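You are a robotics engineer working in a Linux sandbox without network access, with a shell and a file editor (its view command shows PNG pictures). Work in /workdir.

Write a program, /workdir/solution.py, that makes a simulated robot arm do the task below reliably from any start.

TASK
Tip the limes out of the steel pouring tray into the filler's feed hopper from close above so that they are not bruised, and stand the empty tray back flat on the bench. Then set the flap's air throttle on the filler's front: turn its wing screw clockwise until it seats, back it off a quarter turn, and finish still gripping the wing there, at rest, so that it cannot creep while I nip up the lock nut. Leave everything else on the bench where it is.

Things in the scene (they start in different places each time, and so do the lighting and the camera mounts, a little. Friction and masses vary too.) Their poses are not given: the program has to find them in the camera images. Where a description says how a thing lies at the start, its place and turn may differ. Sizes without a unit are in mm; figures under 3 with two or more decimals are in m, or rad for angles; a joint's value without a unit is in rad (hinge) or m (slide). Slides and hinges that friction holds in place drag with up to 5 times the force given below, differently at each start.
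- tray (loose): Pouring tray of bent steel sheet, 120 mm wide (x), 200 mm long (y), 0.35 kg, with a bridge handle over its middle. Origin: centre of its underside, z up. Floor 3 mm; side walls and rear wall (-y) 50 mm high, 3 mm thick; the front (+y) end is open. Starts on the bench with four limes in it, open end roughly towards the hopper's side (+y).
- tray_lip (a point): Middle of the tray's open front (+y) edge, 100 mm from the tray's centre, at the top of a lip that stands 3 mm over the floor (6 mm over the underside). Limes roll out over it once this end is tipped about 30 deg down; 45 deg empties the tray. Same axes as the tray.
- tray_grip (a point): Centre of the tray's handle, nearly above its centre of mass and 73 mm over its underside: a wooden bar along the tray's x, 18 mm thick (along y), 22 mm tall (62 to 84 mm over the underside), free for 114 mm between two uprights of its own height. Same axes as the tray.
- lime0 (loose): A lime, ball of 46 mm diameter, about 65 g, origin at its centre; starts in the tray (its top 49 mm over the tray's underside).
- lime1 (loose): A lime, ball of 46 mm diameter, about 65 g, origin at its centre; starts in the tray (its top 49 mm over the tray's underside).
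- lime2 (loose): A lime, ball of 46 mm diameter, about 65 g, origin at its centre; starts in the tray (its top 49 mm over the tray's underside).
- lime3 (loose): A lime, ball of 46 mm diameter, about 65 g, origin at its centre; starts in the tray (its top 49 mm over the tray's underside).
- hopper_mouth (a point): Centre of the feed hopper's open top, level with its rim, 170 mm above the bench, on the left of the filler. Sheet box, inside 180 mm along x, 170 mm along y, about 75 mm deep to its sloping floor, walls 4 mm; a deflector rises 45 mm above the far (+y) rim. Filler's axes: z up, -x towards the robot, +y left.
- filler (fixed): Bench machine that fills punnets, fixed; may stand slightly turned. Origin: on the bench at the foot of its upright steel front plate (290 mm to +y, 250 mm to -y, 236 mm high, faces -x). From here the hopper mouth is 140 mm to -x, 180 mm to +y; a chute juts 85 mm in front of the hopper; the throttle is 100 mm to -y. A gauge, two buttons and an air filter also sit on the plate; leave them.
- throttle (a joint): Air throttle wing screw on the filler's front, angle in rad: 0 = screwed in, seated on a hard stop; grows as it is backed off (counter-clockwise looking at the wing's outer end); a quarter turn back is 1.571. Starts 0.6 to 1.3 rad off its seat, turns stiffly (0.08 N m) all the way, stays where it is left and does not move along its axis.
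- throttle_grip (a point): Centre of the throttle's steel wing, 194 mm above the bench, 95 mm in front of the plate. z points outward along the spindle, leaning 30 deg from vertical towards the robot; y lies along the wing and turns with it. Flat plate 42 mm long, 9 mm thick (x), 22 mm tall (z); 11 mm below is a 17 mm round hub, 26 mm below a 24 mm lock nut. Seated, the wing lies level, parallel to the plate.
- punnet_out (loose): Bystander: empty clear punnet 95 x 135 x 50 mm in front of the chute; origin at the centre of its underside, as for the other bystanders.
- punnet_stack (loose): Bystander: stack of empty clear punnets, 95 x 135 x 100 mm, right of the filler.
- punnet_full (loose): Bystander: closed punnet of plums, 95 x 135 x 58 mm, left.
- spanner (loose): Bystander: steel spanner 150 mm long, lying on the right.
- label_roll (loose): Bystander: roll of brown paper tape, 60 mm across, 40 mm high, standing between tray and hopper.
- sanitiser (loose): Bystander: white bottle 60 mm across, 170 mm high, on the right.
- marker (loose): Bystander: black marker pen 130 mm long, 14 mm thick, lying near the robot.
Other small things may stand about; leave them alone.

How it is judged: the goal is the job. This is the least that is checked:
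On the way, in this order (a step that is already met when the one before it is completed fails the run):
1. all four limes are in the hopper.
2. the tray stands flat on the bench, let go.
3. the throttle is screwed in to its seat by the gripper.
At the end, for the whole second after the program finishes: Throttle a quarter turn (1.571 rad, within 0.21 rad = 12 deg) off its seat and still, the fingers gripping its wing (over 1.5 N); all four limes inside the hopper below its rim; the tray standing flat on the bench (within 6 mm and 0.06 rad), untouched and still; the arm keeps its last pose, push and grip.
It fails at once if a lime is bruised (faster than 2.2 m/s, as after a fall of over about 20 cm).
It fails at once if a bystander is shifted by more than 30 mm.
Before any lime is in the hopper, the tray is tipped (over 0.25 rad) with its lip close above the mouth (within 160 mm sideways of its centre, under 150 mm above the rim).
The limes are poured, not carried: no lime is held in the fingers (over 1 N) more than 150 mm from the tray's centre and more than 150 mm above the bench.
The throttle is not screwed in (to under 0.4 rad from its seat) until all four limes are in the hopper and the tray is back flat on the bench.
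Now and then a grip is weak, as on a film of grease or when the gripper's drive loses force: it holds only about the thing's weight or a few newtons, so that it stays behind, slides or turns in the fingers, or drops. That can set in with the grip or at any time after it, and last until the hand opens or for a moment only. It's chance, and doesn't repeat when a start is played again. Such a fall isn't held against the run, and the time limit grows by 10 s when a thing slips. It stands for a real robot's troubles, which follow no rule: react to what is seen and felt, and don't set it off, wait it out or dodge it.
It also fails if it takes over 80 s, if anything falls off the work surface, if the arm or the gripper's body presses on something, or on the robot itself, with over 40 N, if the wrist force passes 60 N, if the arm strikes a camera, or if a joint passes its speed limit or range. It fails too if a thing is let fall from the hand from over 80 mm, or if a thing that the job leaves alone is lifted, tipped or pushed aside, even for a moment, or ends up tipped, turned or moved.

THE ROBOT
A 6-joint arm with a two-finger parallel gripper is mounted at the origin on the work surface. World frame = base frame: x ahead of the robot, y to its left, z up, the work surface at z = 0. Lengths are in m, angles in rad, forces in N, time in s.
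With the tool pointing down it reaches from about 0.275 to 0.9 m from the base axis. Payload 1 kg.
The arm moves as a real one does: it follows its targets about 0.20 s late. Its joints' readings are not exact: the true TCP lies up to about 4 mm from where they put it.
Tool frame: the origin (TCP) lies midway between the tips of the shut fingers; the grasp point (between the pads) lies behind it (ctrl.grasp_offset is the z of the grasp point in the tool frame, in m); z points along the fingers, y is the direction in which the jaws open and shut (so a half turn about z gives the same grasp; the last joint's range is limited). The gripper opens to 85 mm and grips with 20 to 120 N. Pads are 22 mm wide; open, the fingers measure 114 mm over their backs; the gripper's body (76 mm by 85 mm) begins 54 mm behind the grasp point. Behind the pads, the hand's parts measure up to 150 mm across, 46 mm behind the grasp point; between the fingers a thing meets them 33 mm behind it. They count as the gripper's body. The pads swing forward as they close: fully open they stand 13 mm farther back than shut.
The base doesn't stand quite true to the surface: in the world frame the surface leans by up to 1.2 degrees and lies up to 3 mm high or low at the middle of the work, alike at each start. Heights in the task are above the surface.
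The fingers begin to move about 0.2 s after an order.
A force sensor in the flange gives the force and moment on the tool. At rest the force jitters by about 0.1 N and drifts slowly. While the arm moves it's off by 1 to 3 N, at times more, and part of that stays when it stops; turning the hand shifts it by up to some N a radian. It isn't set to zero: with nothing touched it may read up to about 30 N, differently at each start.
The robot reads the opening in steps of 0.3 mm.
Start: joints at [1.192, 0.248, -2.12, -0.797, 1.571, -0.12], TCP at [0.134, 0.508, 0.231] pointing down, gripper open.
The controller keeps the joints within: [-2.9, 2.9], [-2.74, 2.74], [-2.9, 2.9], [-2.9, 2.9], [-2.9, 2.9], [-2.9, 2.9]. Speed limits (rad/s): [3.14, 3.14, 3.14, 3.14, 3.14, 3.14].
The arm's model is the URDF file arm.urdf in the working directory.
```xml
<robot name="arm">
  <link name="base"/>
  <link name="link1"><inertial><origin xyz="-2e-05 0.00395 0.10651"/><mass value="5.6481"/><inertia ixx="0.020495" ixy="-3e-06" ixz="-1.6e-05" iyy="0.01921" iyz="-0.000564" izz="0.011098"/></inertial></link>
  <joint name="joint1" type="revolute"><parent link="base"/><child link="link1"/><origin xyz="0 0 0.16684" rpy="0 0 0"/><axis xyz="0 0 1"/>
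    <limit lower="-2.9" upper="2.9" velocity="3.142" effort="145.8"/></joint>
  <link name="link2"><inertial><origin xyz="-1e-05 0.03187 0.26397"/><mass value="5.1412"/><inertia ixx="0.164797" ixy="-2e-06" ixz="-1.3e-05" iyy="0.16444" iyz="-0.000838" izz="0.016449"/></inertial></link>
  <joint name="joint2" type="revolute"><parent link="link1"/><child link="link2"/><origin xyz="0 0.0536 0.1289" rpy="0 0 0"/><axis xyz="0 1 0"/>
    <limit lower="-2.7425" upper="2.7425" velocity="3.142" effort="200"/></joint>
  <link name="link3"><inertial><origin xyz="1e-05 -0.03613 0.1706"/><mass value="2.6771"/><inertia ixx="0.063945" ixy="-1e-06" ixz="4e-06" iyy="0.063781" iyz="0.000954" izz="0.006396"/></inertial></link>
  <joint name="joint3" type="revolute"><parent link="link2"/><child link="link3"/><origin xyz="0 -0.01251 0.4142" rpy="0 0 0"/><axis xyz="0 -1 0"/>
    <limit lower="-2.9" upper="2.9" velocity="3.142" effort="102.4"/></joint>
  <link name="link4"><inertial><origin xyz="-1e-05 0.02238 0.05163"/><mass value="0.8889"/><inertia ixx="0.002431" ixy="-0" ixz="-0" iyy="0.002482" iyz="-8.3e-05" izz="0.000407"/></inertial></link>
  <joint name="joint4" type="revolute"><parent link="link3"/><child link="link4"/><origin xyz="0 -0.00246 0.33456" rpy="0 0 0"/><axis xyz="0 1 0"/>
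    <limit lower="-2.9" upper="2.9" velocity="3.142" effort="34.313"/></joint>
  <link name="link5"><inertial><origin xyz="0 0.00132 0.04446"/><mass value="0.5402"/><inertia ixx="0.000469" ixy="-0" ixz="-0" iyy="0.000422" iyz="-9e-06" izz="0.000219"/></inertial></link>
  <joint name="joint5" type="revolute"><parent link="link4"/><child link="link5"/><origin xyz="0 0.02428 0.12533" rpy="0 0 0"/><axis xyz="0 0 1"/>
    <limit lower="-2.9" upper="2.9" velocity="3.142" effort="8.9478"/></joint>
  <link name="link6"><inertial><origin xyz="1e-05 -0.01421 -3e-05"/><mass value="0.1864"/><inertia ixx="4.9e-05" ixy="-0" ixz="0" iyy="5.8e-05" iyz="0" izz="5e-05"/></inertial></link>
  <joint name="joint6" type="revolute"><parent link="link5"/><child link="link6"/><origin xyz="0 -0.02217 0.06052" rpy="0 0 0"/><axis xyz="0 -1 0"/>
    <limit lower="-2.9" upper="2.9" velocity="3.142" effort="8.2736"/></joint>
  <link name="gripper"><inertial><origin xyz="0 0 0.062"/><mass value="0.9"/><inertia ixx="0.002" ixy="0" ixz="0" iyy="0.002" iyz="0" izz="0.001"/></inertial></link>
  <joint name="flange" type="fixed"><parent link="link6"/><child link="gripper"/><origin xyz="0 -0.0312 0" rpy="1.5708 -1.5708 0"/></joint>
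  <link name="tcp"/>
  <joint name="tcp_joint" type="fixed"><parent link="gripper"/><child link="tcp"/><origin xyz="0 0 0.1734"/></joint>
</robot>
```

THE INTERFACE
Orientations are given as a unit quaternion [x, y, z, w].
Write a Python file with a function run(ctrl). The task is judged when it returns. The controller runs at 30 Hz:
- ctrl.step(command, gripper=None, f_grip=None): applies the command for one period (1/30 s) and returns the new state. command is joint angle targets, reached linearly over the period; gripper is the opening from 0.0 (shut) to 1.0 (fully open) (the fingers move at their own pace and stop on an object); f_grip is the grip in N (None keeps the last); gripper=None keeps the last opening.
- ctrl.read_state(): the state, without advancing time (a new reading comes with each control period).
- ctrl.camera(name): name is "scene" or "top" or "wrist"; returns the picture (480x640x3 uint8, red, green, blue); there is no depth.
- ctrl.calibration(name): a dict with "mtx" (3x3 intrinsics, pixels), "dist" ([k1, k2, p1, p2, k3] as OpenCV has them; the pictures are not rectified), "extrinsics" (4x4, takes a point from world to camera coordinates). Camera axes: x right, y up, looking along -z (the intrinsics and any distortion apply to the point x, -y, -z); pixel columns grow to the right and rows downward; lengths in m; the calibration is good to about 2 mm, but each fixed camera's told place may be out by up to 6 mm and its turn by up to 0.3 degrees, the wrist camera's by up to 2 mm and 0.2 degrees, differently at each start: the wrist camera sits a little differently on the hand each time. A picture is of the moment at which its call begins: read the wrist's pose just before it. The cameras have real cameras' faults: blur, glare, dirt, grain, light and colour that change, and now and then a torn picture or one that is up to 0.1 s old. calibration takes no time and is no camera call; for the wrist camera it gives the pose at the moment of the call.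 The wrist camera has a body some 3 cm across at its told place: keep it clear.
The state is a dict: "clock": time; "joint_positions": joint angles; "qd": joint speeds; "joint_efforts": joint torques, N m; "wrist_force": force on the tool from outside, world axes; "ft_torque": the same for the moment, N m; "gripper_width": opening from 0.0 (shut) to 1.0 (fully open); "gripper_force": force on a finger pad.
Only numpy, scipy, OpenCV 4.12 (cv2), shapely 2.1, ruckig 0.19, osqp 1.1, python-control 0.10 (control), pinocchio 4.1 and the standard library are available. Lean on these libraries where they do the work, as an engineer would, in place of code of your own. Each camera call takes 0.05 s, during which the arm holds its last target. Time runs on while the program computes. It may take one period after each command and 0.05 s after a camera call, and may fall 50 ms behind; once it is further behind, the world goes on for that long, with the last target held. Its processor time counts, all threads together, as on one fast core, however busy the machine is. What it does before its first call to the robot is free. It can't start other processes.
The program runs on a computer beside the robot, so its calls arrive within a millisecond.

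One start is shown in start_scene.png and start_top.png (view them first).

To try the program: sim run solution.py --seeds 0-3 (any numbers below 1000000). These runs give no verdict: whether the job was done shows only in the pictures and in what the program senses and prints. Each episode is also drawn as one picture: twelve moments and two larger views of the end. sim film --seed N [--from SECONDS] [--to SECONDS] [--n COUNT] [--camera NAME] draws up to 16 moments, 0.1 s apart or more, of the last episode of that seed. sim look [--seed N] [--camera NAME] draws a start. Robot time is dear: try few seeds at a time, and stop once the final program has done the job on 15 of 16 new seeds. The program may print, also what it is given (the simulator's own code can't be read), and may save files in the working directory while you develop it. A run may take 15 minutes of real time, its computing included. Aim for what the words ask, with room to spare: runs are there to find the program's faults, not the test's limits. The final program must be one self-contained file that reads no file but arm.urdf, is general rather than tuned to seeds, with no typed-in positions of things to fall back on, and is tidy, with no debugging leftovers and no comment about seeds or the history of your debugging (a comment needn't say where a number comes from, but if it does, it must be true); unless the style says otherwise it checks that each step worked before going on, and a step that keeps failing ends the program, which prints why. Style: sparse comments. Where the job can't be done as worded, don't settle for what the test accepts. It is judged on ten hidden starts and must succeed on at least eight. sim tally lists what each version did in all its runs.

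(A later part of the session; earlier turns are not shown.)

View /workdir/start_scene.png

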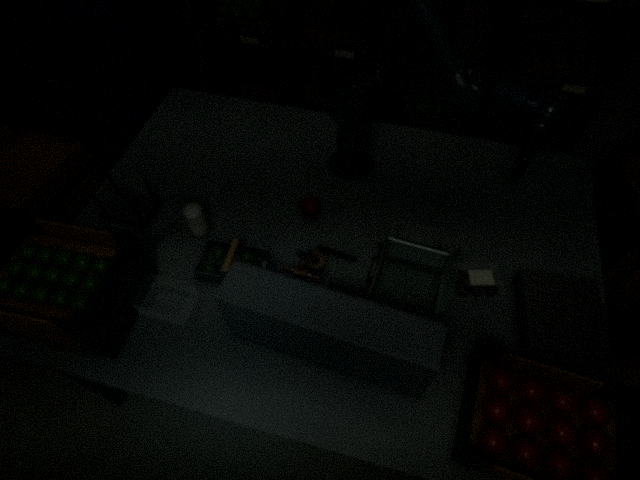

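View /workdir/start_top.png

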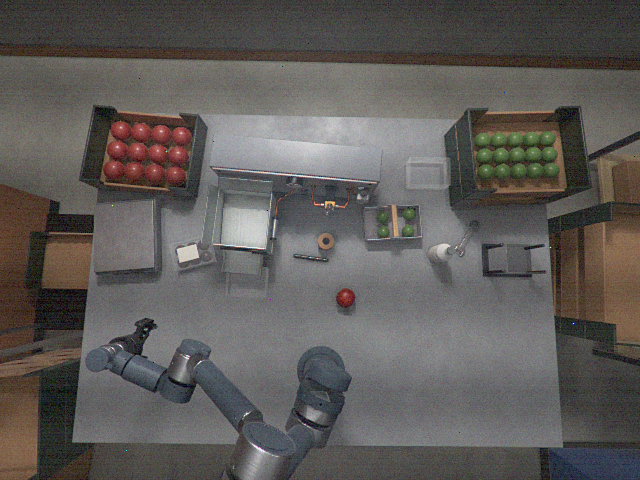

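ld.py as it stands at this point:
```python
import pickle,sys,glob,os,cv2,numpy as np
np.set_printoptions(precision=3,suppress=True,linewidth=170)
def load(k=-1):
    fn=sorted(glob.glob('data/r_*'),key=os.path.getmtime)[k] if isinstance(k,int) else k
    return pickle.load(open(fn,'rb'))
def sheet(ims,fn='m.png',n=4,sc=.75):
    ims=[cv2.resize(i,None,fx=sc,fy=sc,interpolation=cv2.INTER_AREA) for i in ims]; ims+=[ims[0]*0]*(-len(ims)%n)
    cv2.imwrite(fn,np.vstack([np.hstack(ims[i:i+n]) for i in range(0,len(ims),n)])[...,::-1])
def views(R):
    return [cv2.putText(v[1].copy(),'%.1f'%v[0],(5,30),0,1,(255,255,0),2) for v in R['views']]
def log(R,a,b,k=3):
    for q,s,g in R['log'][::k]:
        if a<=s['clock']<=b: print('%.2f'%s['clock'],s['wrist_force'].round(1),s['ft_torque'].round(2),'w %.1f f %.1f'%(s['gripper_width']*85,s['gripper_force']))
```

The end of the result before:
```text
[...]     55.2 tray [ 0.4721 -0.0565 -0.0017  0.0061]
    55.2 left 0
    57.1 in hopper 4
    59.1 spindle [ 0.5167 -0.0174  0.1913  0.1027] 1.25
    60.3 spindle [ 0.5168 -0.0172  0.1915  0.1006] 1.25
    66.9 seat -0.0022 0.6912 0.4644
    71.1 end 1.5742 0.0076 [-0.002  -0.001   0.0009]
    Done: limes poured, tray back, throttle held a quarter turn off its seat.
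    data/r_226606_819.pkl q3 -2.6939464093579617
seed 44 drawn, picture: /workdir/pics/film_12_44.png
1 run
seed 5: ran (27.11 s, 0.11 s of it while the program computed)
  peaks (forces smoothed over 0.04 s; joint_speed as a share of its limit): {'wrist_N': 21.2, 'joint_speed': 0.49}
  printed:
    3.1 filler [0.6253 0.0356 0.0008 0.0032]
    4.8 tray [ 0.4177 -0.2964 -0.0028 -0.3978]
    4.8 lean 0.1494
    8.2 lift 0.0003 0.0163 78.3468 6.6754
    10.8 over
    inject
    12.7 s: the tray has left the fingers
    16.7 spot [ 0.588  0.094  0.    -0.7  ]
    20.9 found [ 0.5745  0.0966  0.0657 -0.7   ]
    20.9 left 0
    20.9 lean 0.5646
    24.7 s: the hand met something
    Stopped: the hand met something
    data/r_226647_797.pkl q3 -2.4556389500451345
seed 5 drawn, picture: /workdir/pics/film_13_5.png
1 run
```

```bash
cd /workdir; python3 -c "
from ld import *
a=views(load(-3)); R=load(-2); b=views(R); c=views(load(-1)); log(R,33.5,35,2)
sheet(a[3:6]+b[5:12]+c[5:8]+a[2:3])"; sim film --seed 5 --from 11.8 --to 14.8 --n 16
```

View /workdir/m.png

View /workdir/pics/film_13_5.png

```text
33.50 [ 8.4 -8.3  6.5] [ 0.19  0.44 -0.24] w 45.0 f 0.0
33.57 [ 6.8 -8.9  6.1] [ 0.2   0.46 -0.24] w 45.0 f 0.0
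33.63 [ 6.7 -8.6  5.8] [ 0.2   0.45 -0.23] w 45.0 f 0.0
33.70 [ 6.7 -7.7  7.4] [ 0.21  0.43 -0.23] w 45.0 f 0.0
33.77 [ 7.2 -8.   7.4] [ 0.2   0.41 -0.23] w 45.0 f 0.0
33.83 [ 7.3 -7.9  7.3] [ 0.21  0.41 -0.22] w 45.0 f 0.0
33.90 [ 7.  -7.7  7.4] [ 0.2   0.41 -0.23] w 45.0 f 0.0
33.97 [ 7.  -7.8  7.8] [ 0.21  0.41 -0.22] w 45.0 f 0.0
34.03 [ 7.  -7.5  7.4] [ 0.21  0.42 -0.23] w 45.0 f 0.0
34.10 [ 7.3 -7.9  7.3] [ 0.21  0.41 -0.23] w 45.0 f 0.0
34.17 [ 7.3 -8.1  7.2] [ 0.2   0.41 -0.23] w 45.0 f 0.0
34.23 [ 7.5 -7.9  7.1] [ 0.2   0.41 -0.24] w 41.6 f 0.0
34.30 [ 7.3 -7.9  7.3] [ 0.19  0.42 -0.23] w 31.9 f 0.0
34.37 [ 7.4 -8.1  7.3] [ 0.2   0.41 -0.23] w 21.8 f 0.0
34.43 [ 6.8 -8.2  7.7] [ 0.39  0.44 -0.22] w 16.3 f 78.0
34.50 [ 7.  -8.5  7.6] [ 0.32  0.42 -0.28] w 16.3 f 78.2
34.57 [ 7.1 -8.6  8.1] [ 0.34  0.36 -0.29] w 16.3 f 78.3
34.63 [ 8.  -7.8  7.3] [ 0.36  0.22 -0.28] w 17.0 f 40.5
34.70 [ 8.2 -7.8  6.9] [ 0.31  0.31 -0.24] w 17.7 f 9.6
34.77 [ 7.9 -7.8  7.4] [ 0.3   0.31 -0.23] w 17.7 f 8.1
34.83 [ 8.  -7.7  7.3] [ 0.3   0.3  -0.23] w 17.7 f 8.0
34.90 [ 8.  -7.8  7.2] [ 0.28  0.31 -0.25] w 17.7 f 8.0
34.97 [ 8.  -8.   7.3] [ 0.26  0.32 -0.25] w 17.7 f 8.0
picture: /workdir/pics/part_1_5.png
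```

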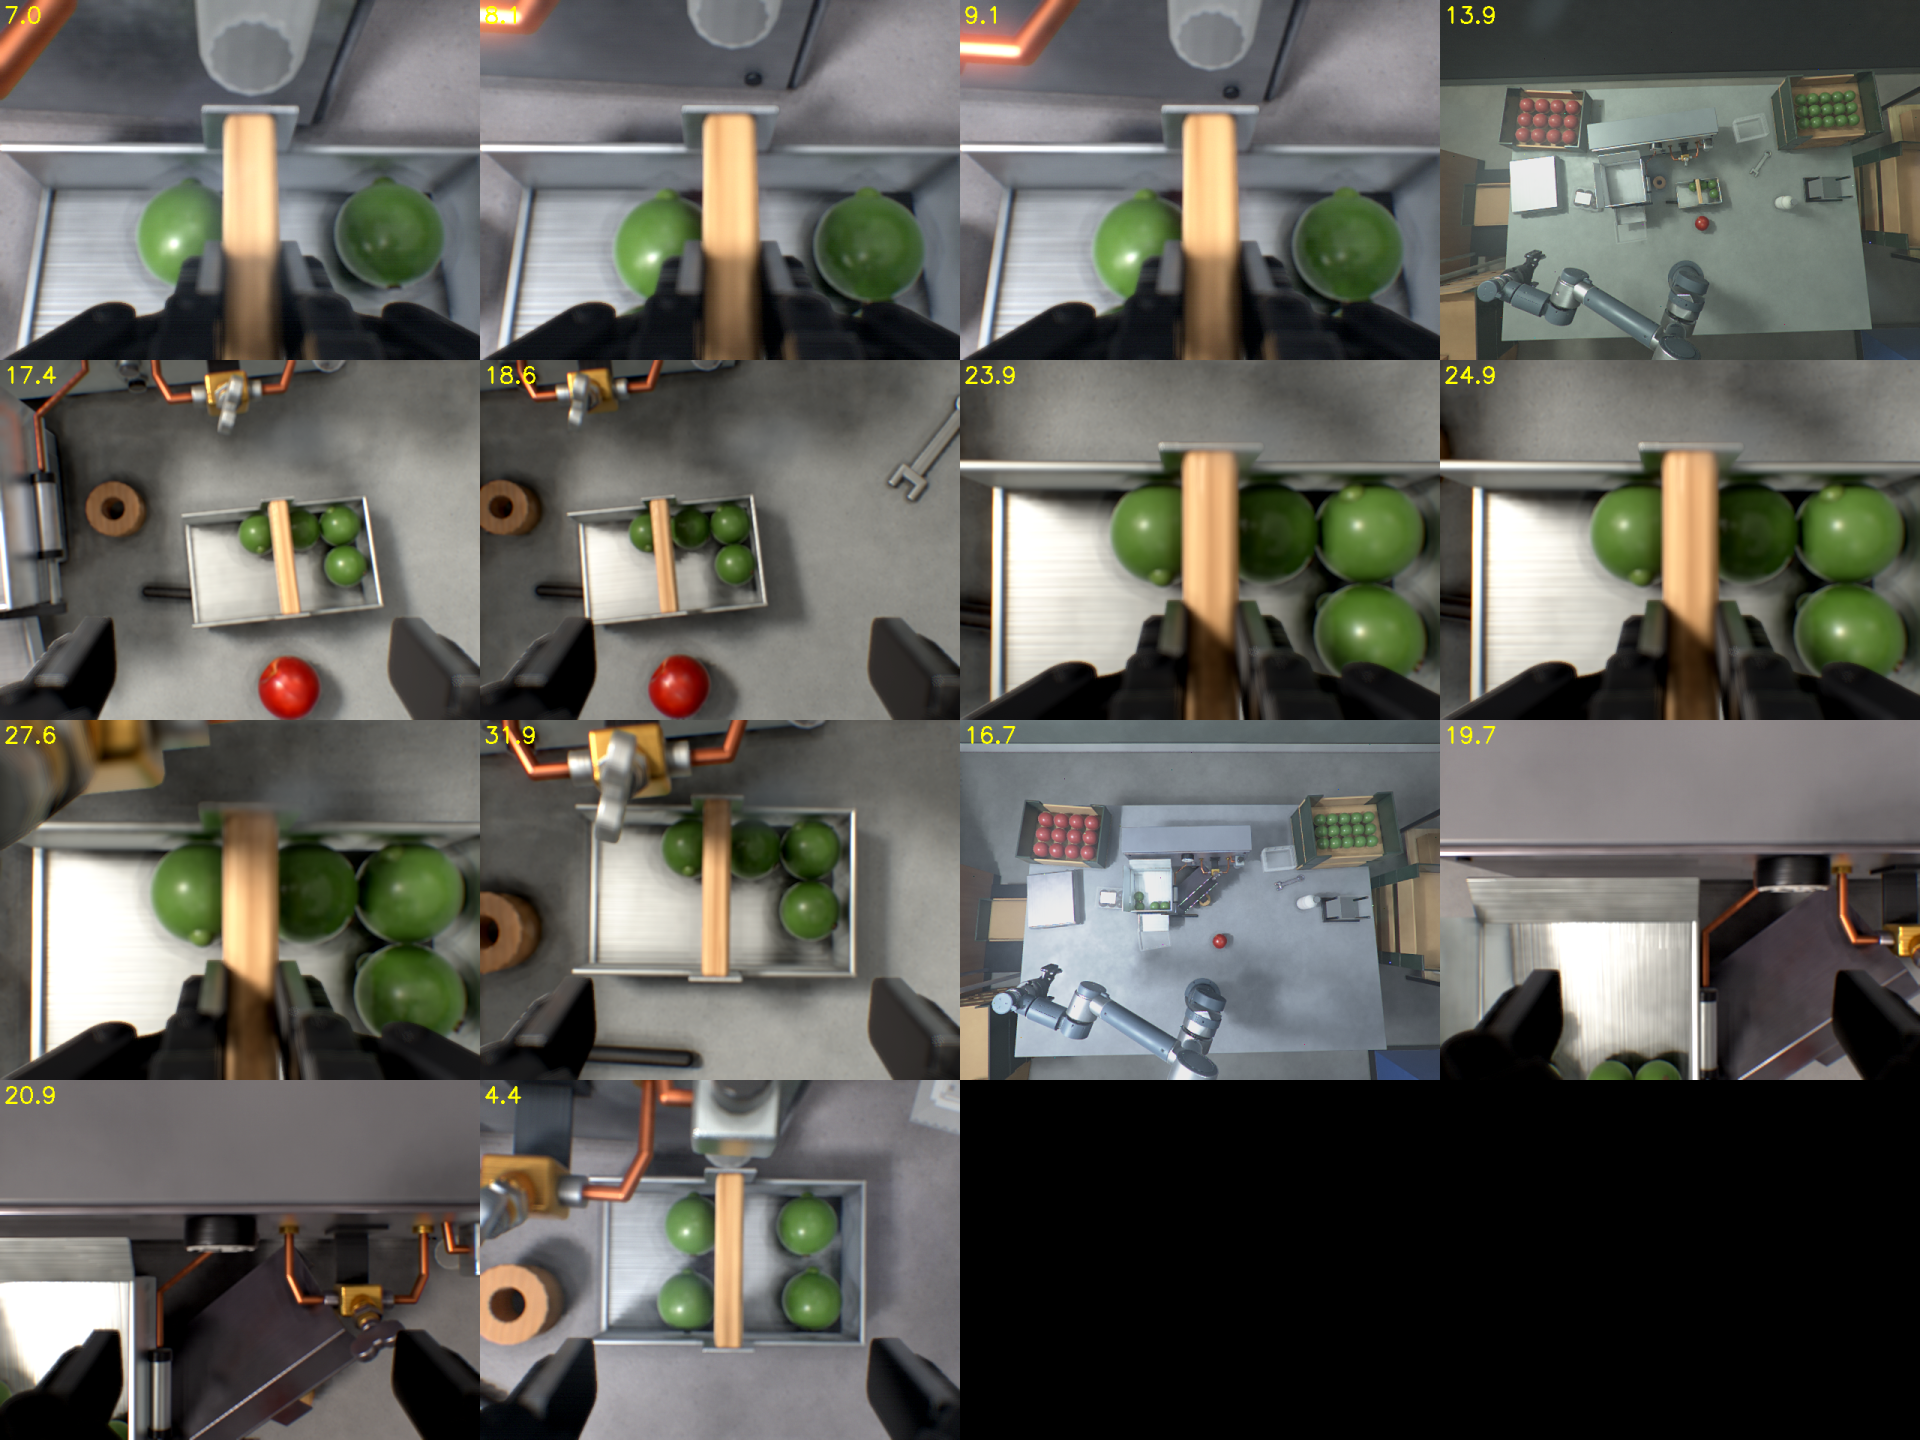

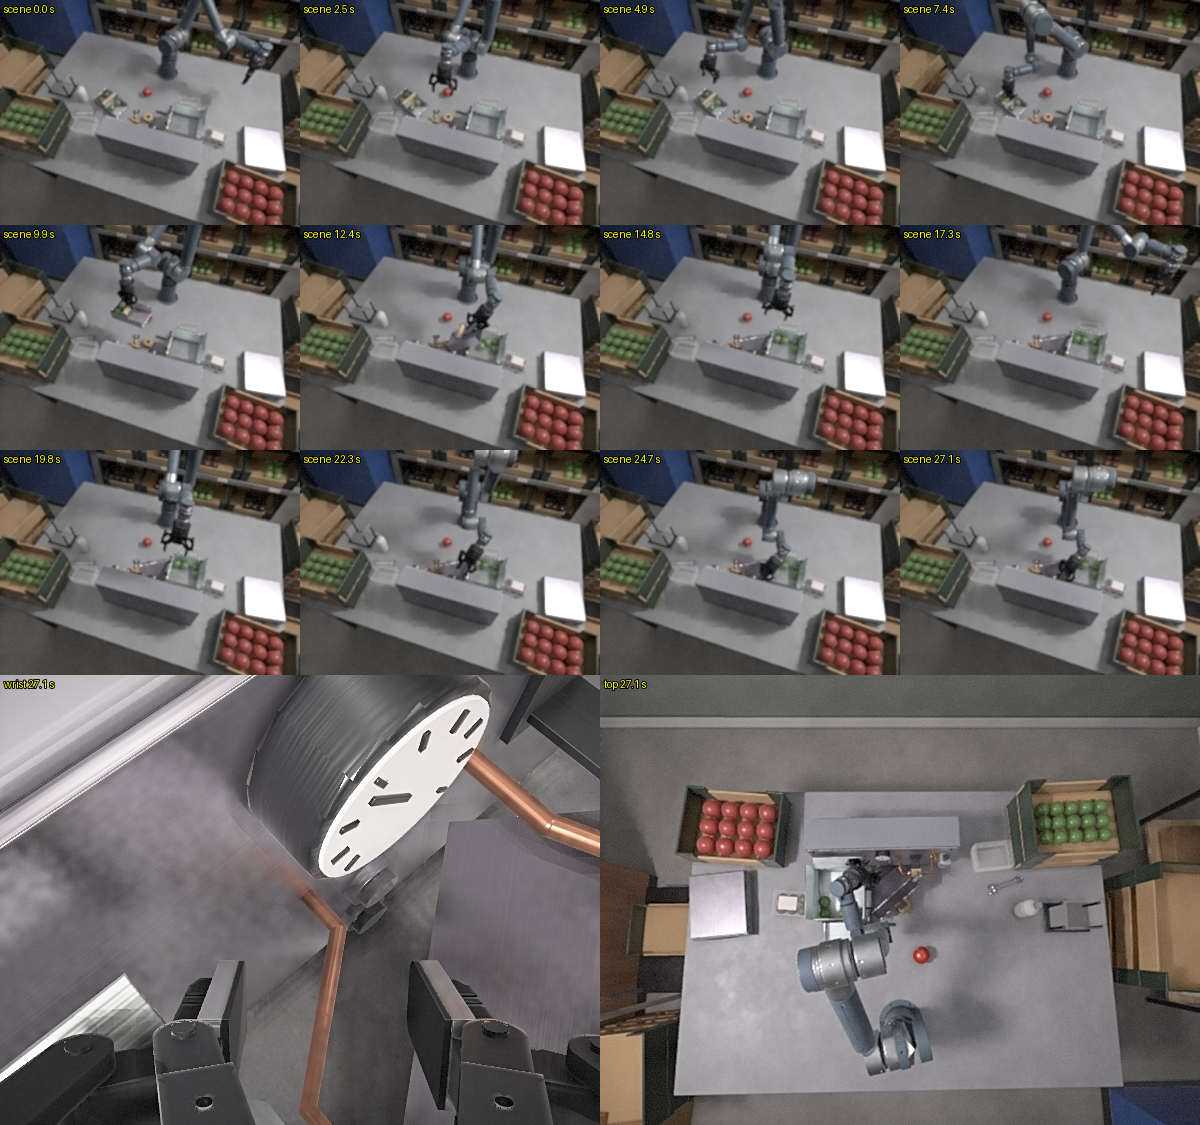

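```bash
cd /workdir; cat > a.py <<'E'
exec(open('part1.py').read()+open('part2.py').read()+open('part3.py').read())
from ld import *
model=pin.buildModelFromUrdf('arm.urdf')
mount=np.array([[0.0008,0.9646,0.2635,0.0654],[1,-0.0005,-0.0012,-0.0068],[-0.001,0.2635,-0.9646,-0.1417],[0,0,0,1]])
def reg(a,b):
    def f(v):
        g=cv2.GaussianBlur(v.image,(0,0),1.5); m=np.sqrt((cv2.Sobel(g,-1,1,0)**2+cv2.Sobel(g,-1,0,1)**2).sum(2)); return np.sqrt(m)
    return f(a),f(b)
for fn in sorted(glob.glob('data/r_*'),key=os.path.getmtime):
    R=load(fn); W={round(s['clock'],3):s for q,s,g in R['log']}
    lean=[a[1] for t,a in R['notes'] if a[0]=='lean'] or [.17]
    rows=[]
    for t,im,cal in R['views']:
        s=W[round(t,3)]
        if not .012<s['gripper_width']*.085<.02: continue
        l=np.arcsin(([a[1] for tt,a in R['notes'] if a[0]=='lean' and tt<t] or [.17])[-1])
        v=View(im,cal); hold=shift(0.016*l,0,0.059+0.011*l)@turn("y",-l)@DOWN
        hand=inv(cal['extrinsics'])@inv(mount); e=hand@inv(hold); e=upright(*e[:3,3],yaw_of(e))
        r,g,b=cv2.split(v.image); v.rg=np.clip(r-g,0,None)/100; v.mix=np.clip(np.minimum(r-b,3*(r-g)+10),0,None)/100
        gi=cv2.GaussianBlur(v.image,(0,0),1.0); v.edge=np.sqrt((cv2.Sobel(gi,-1,1,0)**2+cv2.Sobel(gi,-1,0,1)**2).sum(2))/100
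        o=[]
        for L in ('wood','warm','mix'):
            for m in (.0012,.0005):
                p,c=refine([v],L,handle_outline(-m,.025),handle_outline(m,.025),e@shift(z=HANDLE_TOP),(0.003,0.001,0.008,0.01)); o.append(((inv(e)@p)[2,3]-.084)*1000)
        p,c=refine([v],'edge',handle_outline(0,.025),handle_outline(-.003,.025),e@shift(z=HANDLE_TOP),(0.003,0.001,0.008,0.01)); o.append(((inv(e)@p)[2,3]-.084)*1000)
        print(fn[7:-4],'%.1f'%t,np.round(o,1))
    print()
E
python3 a.py
```

```text
225611_927 14.1 [-3.  -3.  -4.5 -3.2 -5.7 -4.1 -2.3]
225611_927 15.2 [-27.6 -27.7 -27.5 -26.7 -32.4 -28.8 -26.7]


225938_927 8.5 [-6.  -5.6 -7.2 -5.8 -8.8 -6.5 -4.5]
225938_927 9.3 [-5.6 -5.7 -6.  -5.7 -8.  -6.5 -4.8]
225938_927 17.4 [-15.3 -10.7 -17.3 -10.7 -17.1 -11.3  -9.3]

226137_854 7.0 [ -3.7  -4.6  -3.1  -2.7 -11.7  -4.2 -22.8]
226137_854 8.4 [ -1.3  -5.   -2.8  -4.1  -7.3  -5.1 -21.4]
226137_854 19.7 [-15.6 -13.1 -11.6 -12.7 -23.3 -13.9 -21.2]

226192_848 7.4 [-12.6  -7.4 -10.5  -9.4 -15.8  -9.2  -6.9]
226192_848 8.5 [-12.1  -7.9  -9.1  -9.8 -16.   -9.7  -7. ]
226192_848 18.0 [-11.5  -7.6  -9.2  -8.9 -15.3  -8.9  -6.4]

226255_819 7.2 [ -6.8  -3.7   2.8  -2.1  -7.5  -4.  -28.8]
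226255_819 8.1 [ -7.2  -4.1   4.4  -7.4  -7.9  -5.  -29.3]
226255_819 15.6 [ -4.9  -4.   -1.1  -1.   -5.1  -3.1 -23.4]
226255_819 16.4 [ -4.9  -4.3   1.   -1.1  -4.5  -3.  -25. ]
226255_819 26.1 [-10.1  -6.  -11.4  -9.3 -12.4  -7.   -4.3]

226310_973 7.9 [-2.8 -4.8 -5.4 -6.3 -3.4 -5.7 -5.7]
226310_973 8.7 [-2.1 -4.8 -1.  -5.8 -3.2 -5.5 -5.9]
226310_973 18.4 [-11.1  -7.2 -12.4  -8.8 -15.6  -8.8  -7.9]

226510_854 7.0 [-10.1  -4.3 -13.4  -4.9 -14.6  -5.7 -12.8]
226510_854 8.1 [ -3.6  -3.4  -2.5  -1.7 -11.2  -4.6 -17.7]
226510_854 9.1 [-6.3 -3.1 -9.4 -2.1 -6.7 -4.  -8.1]
226510_854 16.6 [-10.2  -4.8 -11.7  -4.1 -13.4  -5.2 -19.3]
226510_854 17.4 [-11.6  -4.7 -12.4  -3.8 -13.9  -5.7  -5.7]
226510_854 26.6 [-11.6  -5.8 -10.8  -5.7 -12.5  -7.1 -13.1]

226606_819 7.2 [ -9.5  -6.1 -16.3  -9.7 -15.9  -9.4 -29.6]
226606_819 8.1 [ -9.3  -6.2 -17.5  -9.7 -12.9  -9.8 -30.3]
226606_819 23.9 [-20.3 -18.9  -7.9  -7.7 -20.2 -14.4 -39.6]
226606_819 24.9 [-21.1 -18.9   1.6  -6.6 -19.8 -14.4 -40.4]
226606_819 27.6 [-22.9 -17.2 -18.6 -12.4 -18.  -16.2 -17.9]
226606_819 40.6 [-11.3  -7.6 -11.1  -2.5  -9.5  -5.  -33.1]
226606_819 41.5 [-13.5  -7.7 -10.9  -1.8 -12.   -4.6  -4. ]
226606_819 50.6 [-10.4  -6.1 -15.4  -8.8 -13.3  -6.7  -5.8]

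226647_797 7.3 [-12.7  -7.7 -12.5  -8.5 -15.9  -9.1  -6.5]
226647_797 8.2 [-12.2  -7.7 -11.6  -8.4 -16.4  -9.   -6.6]
```

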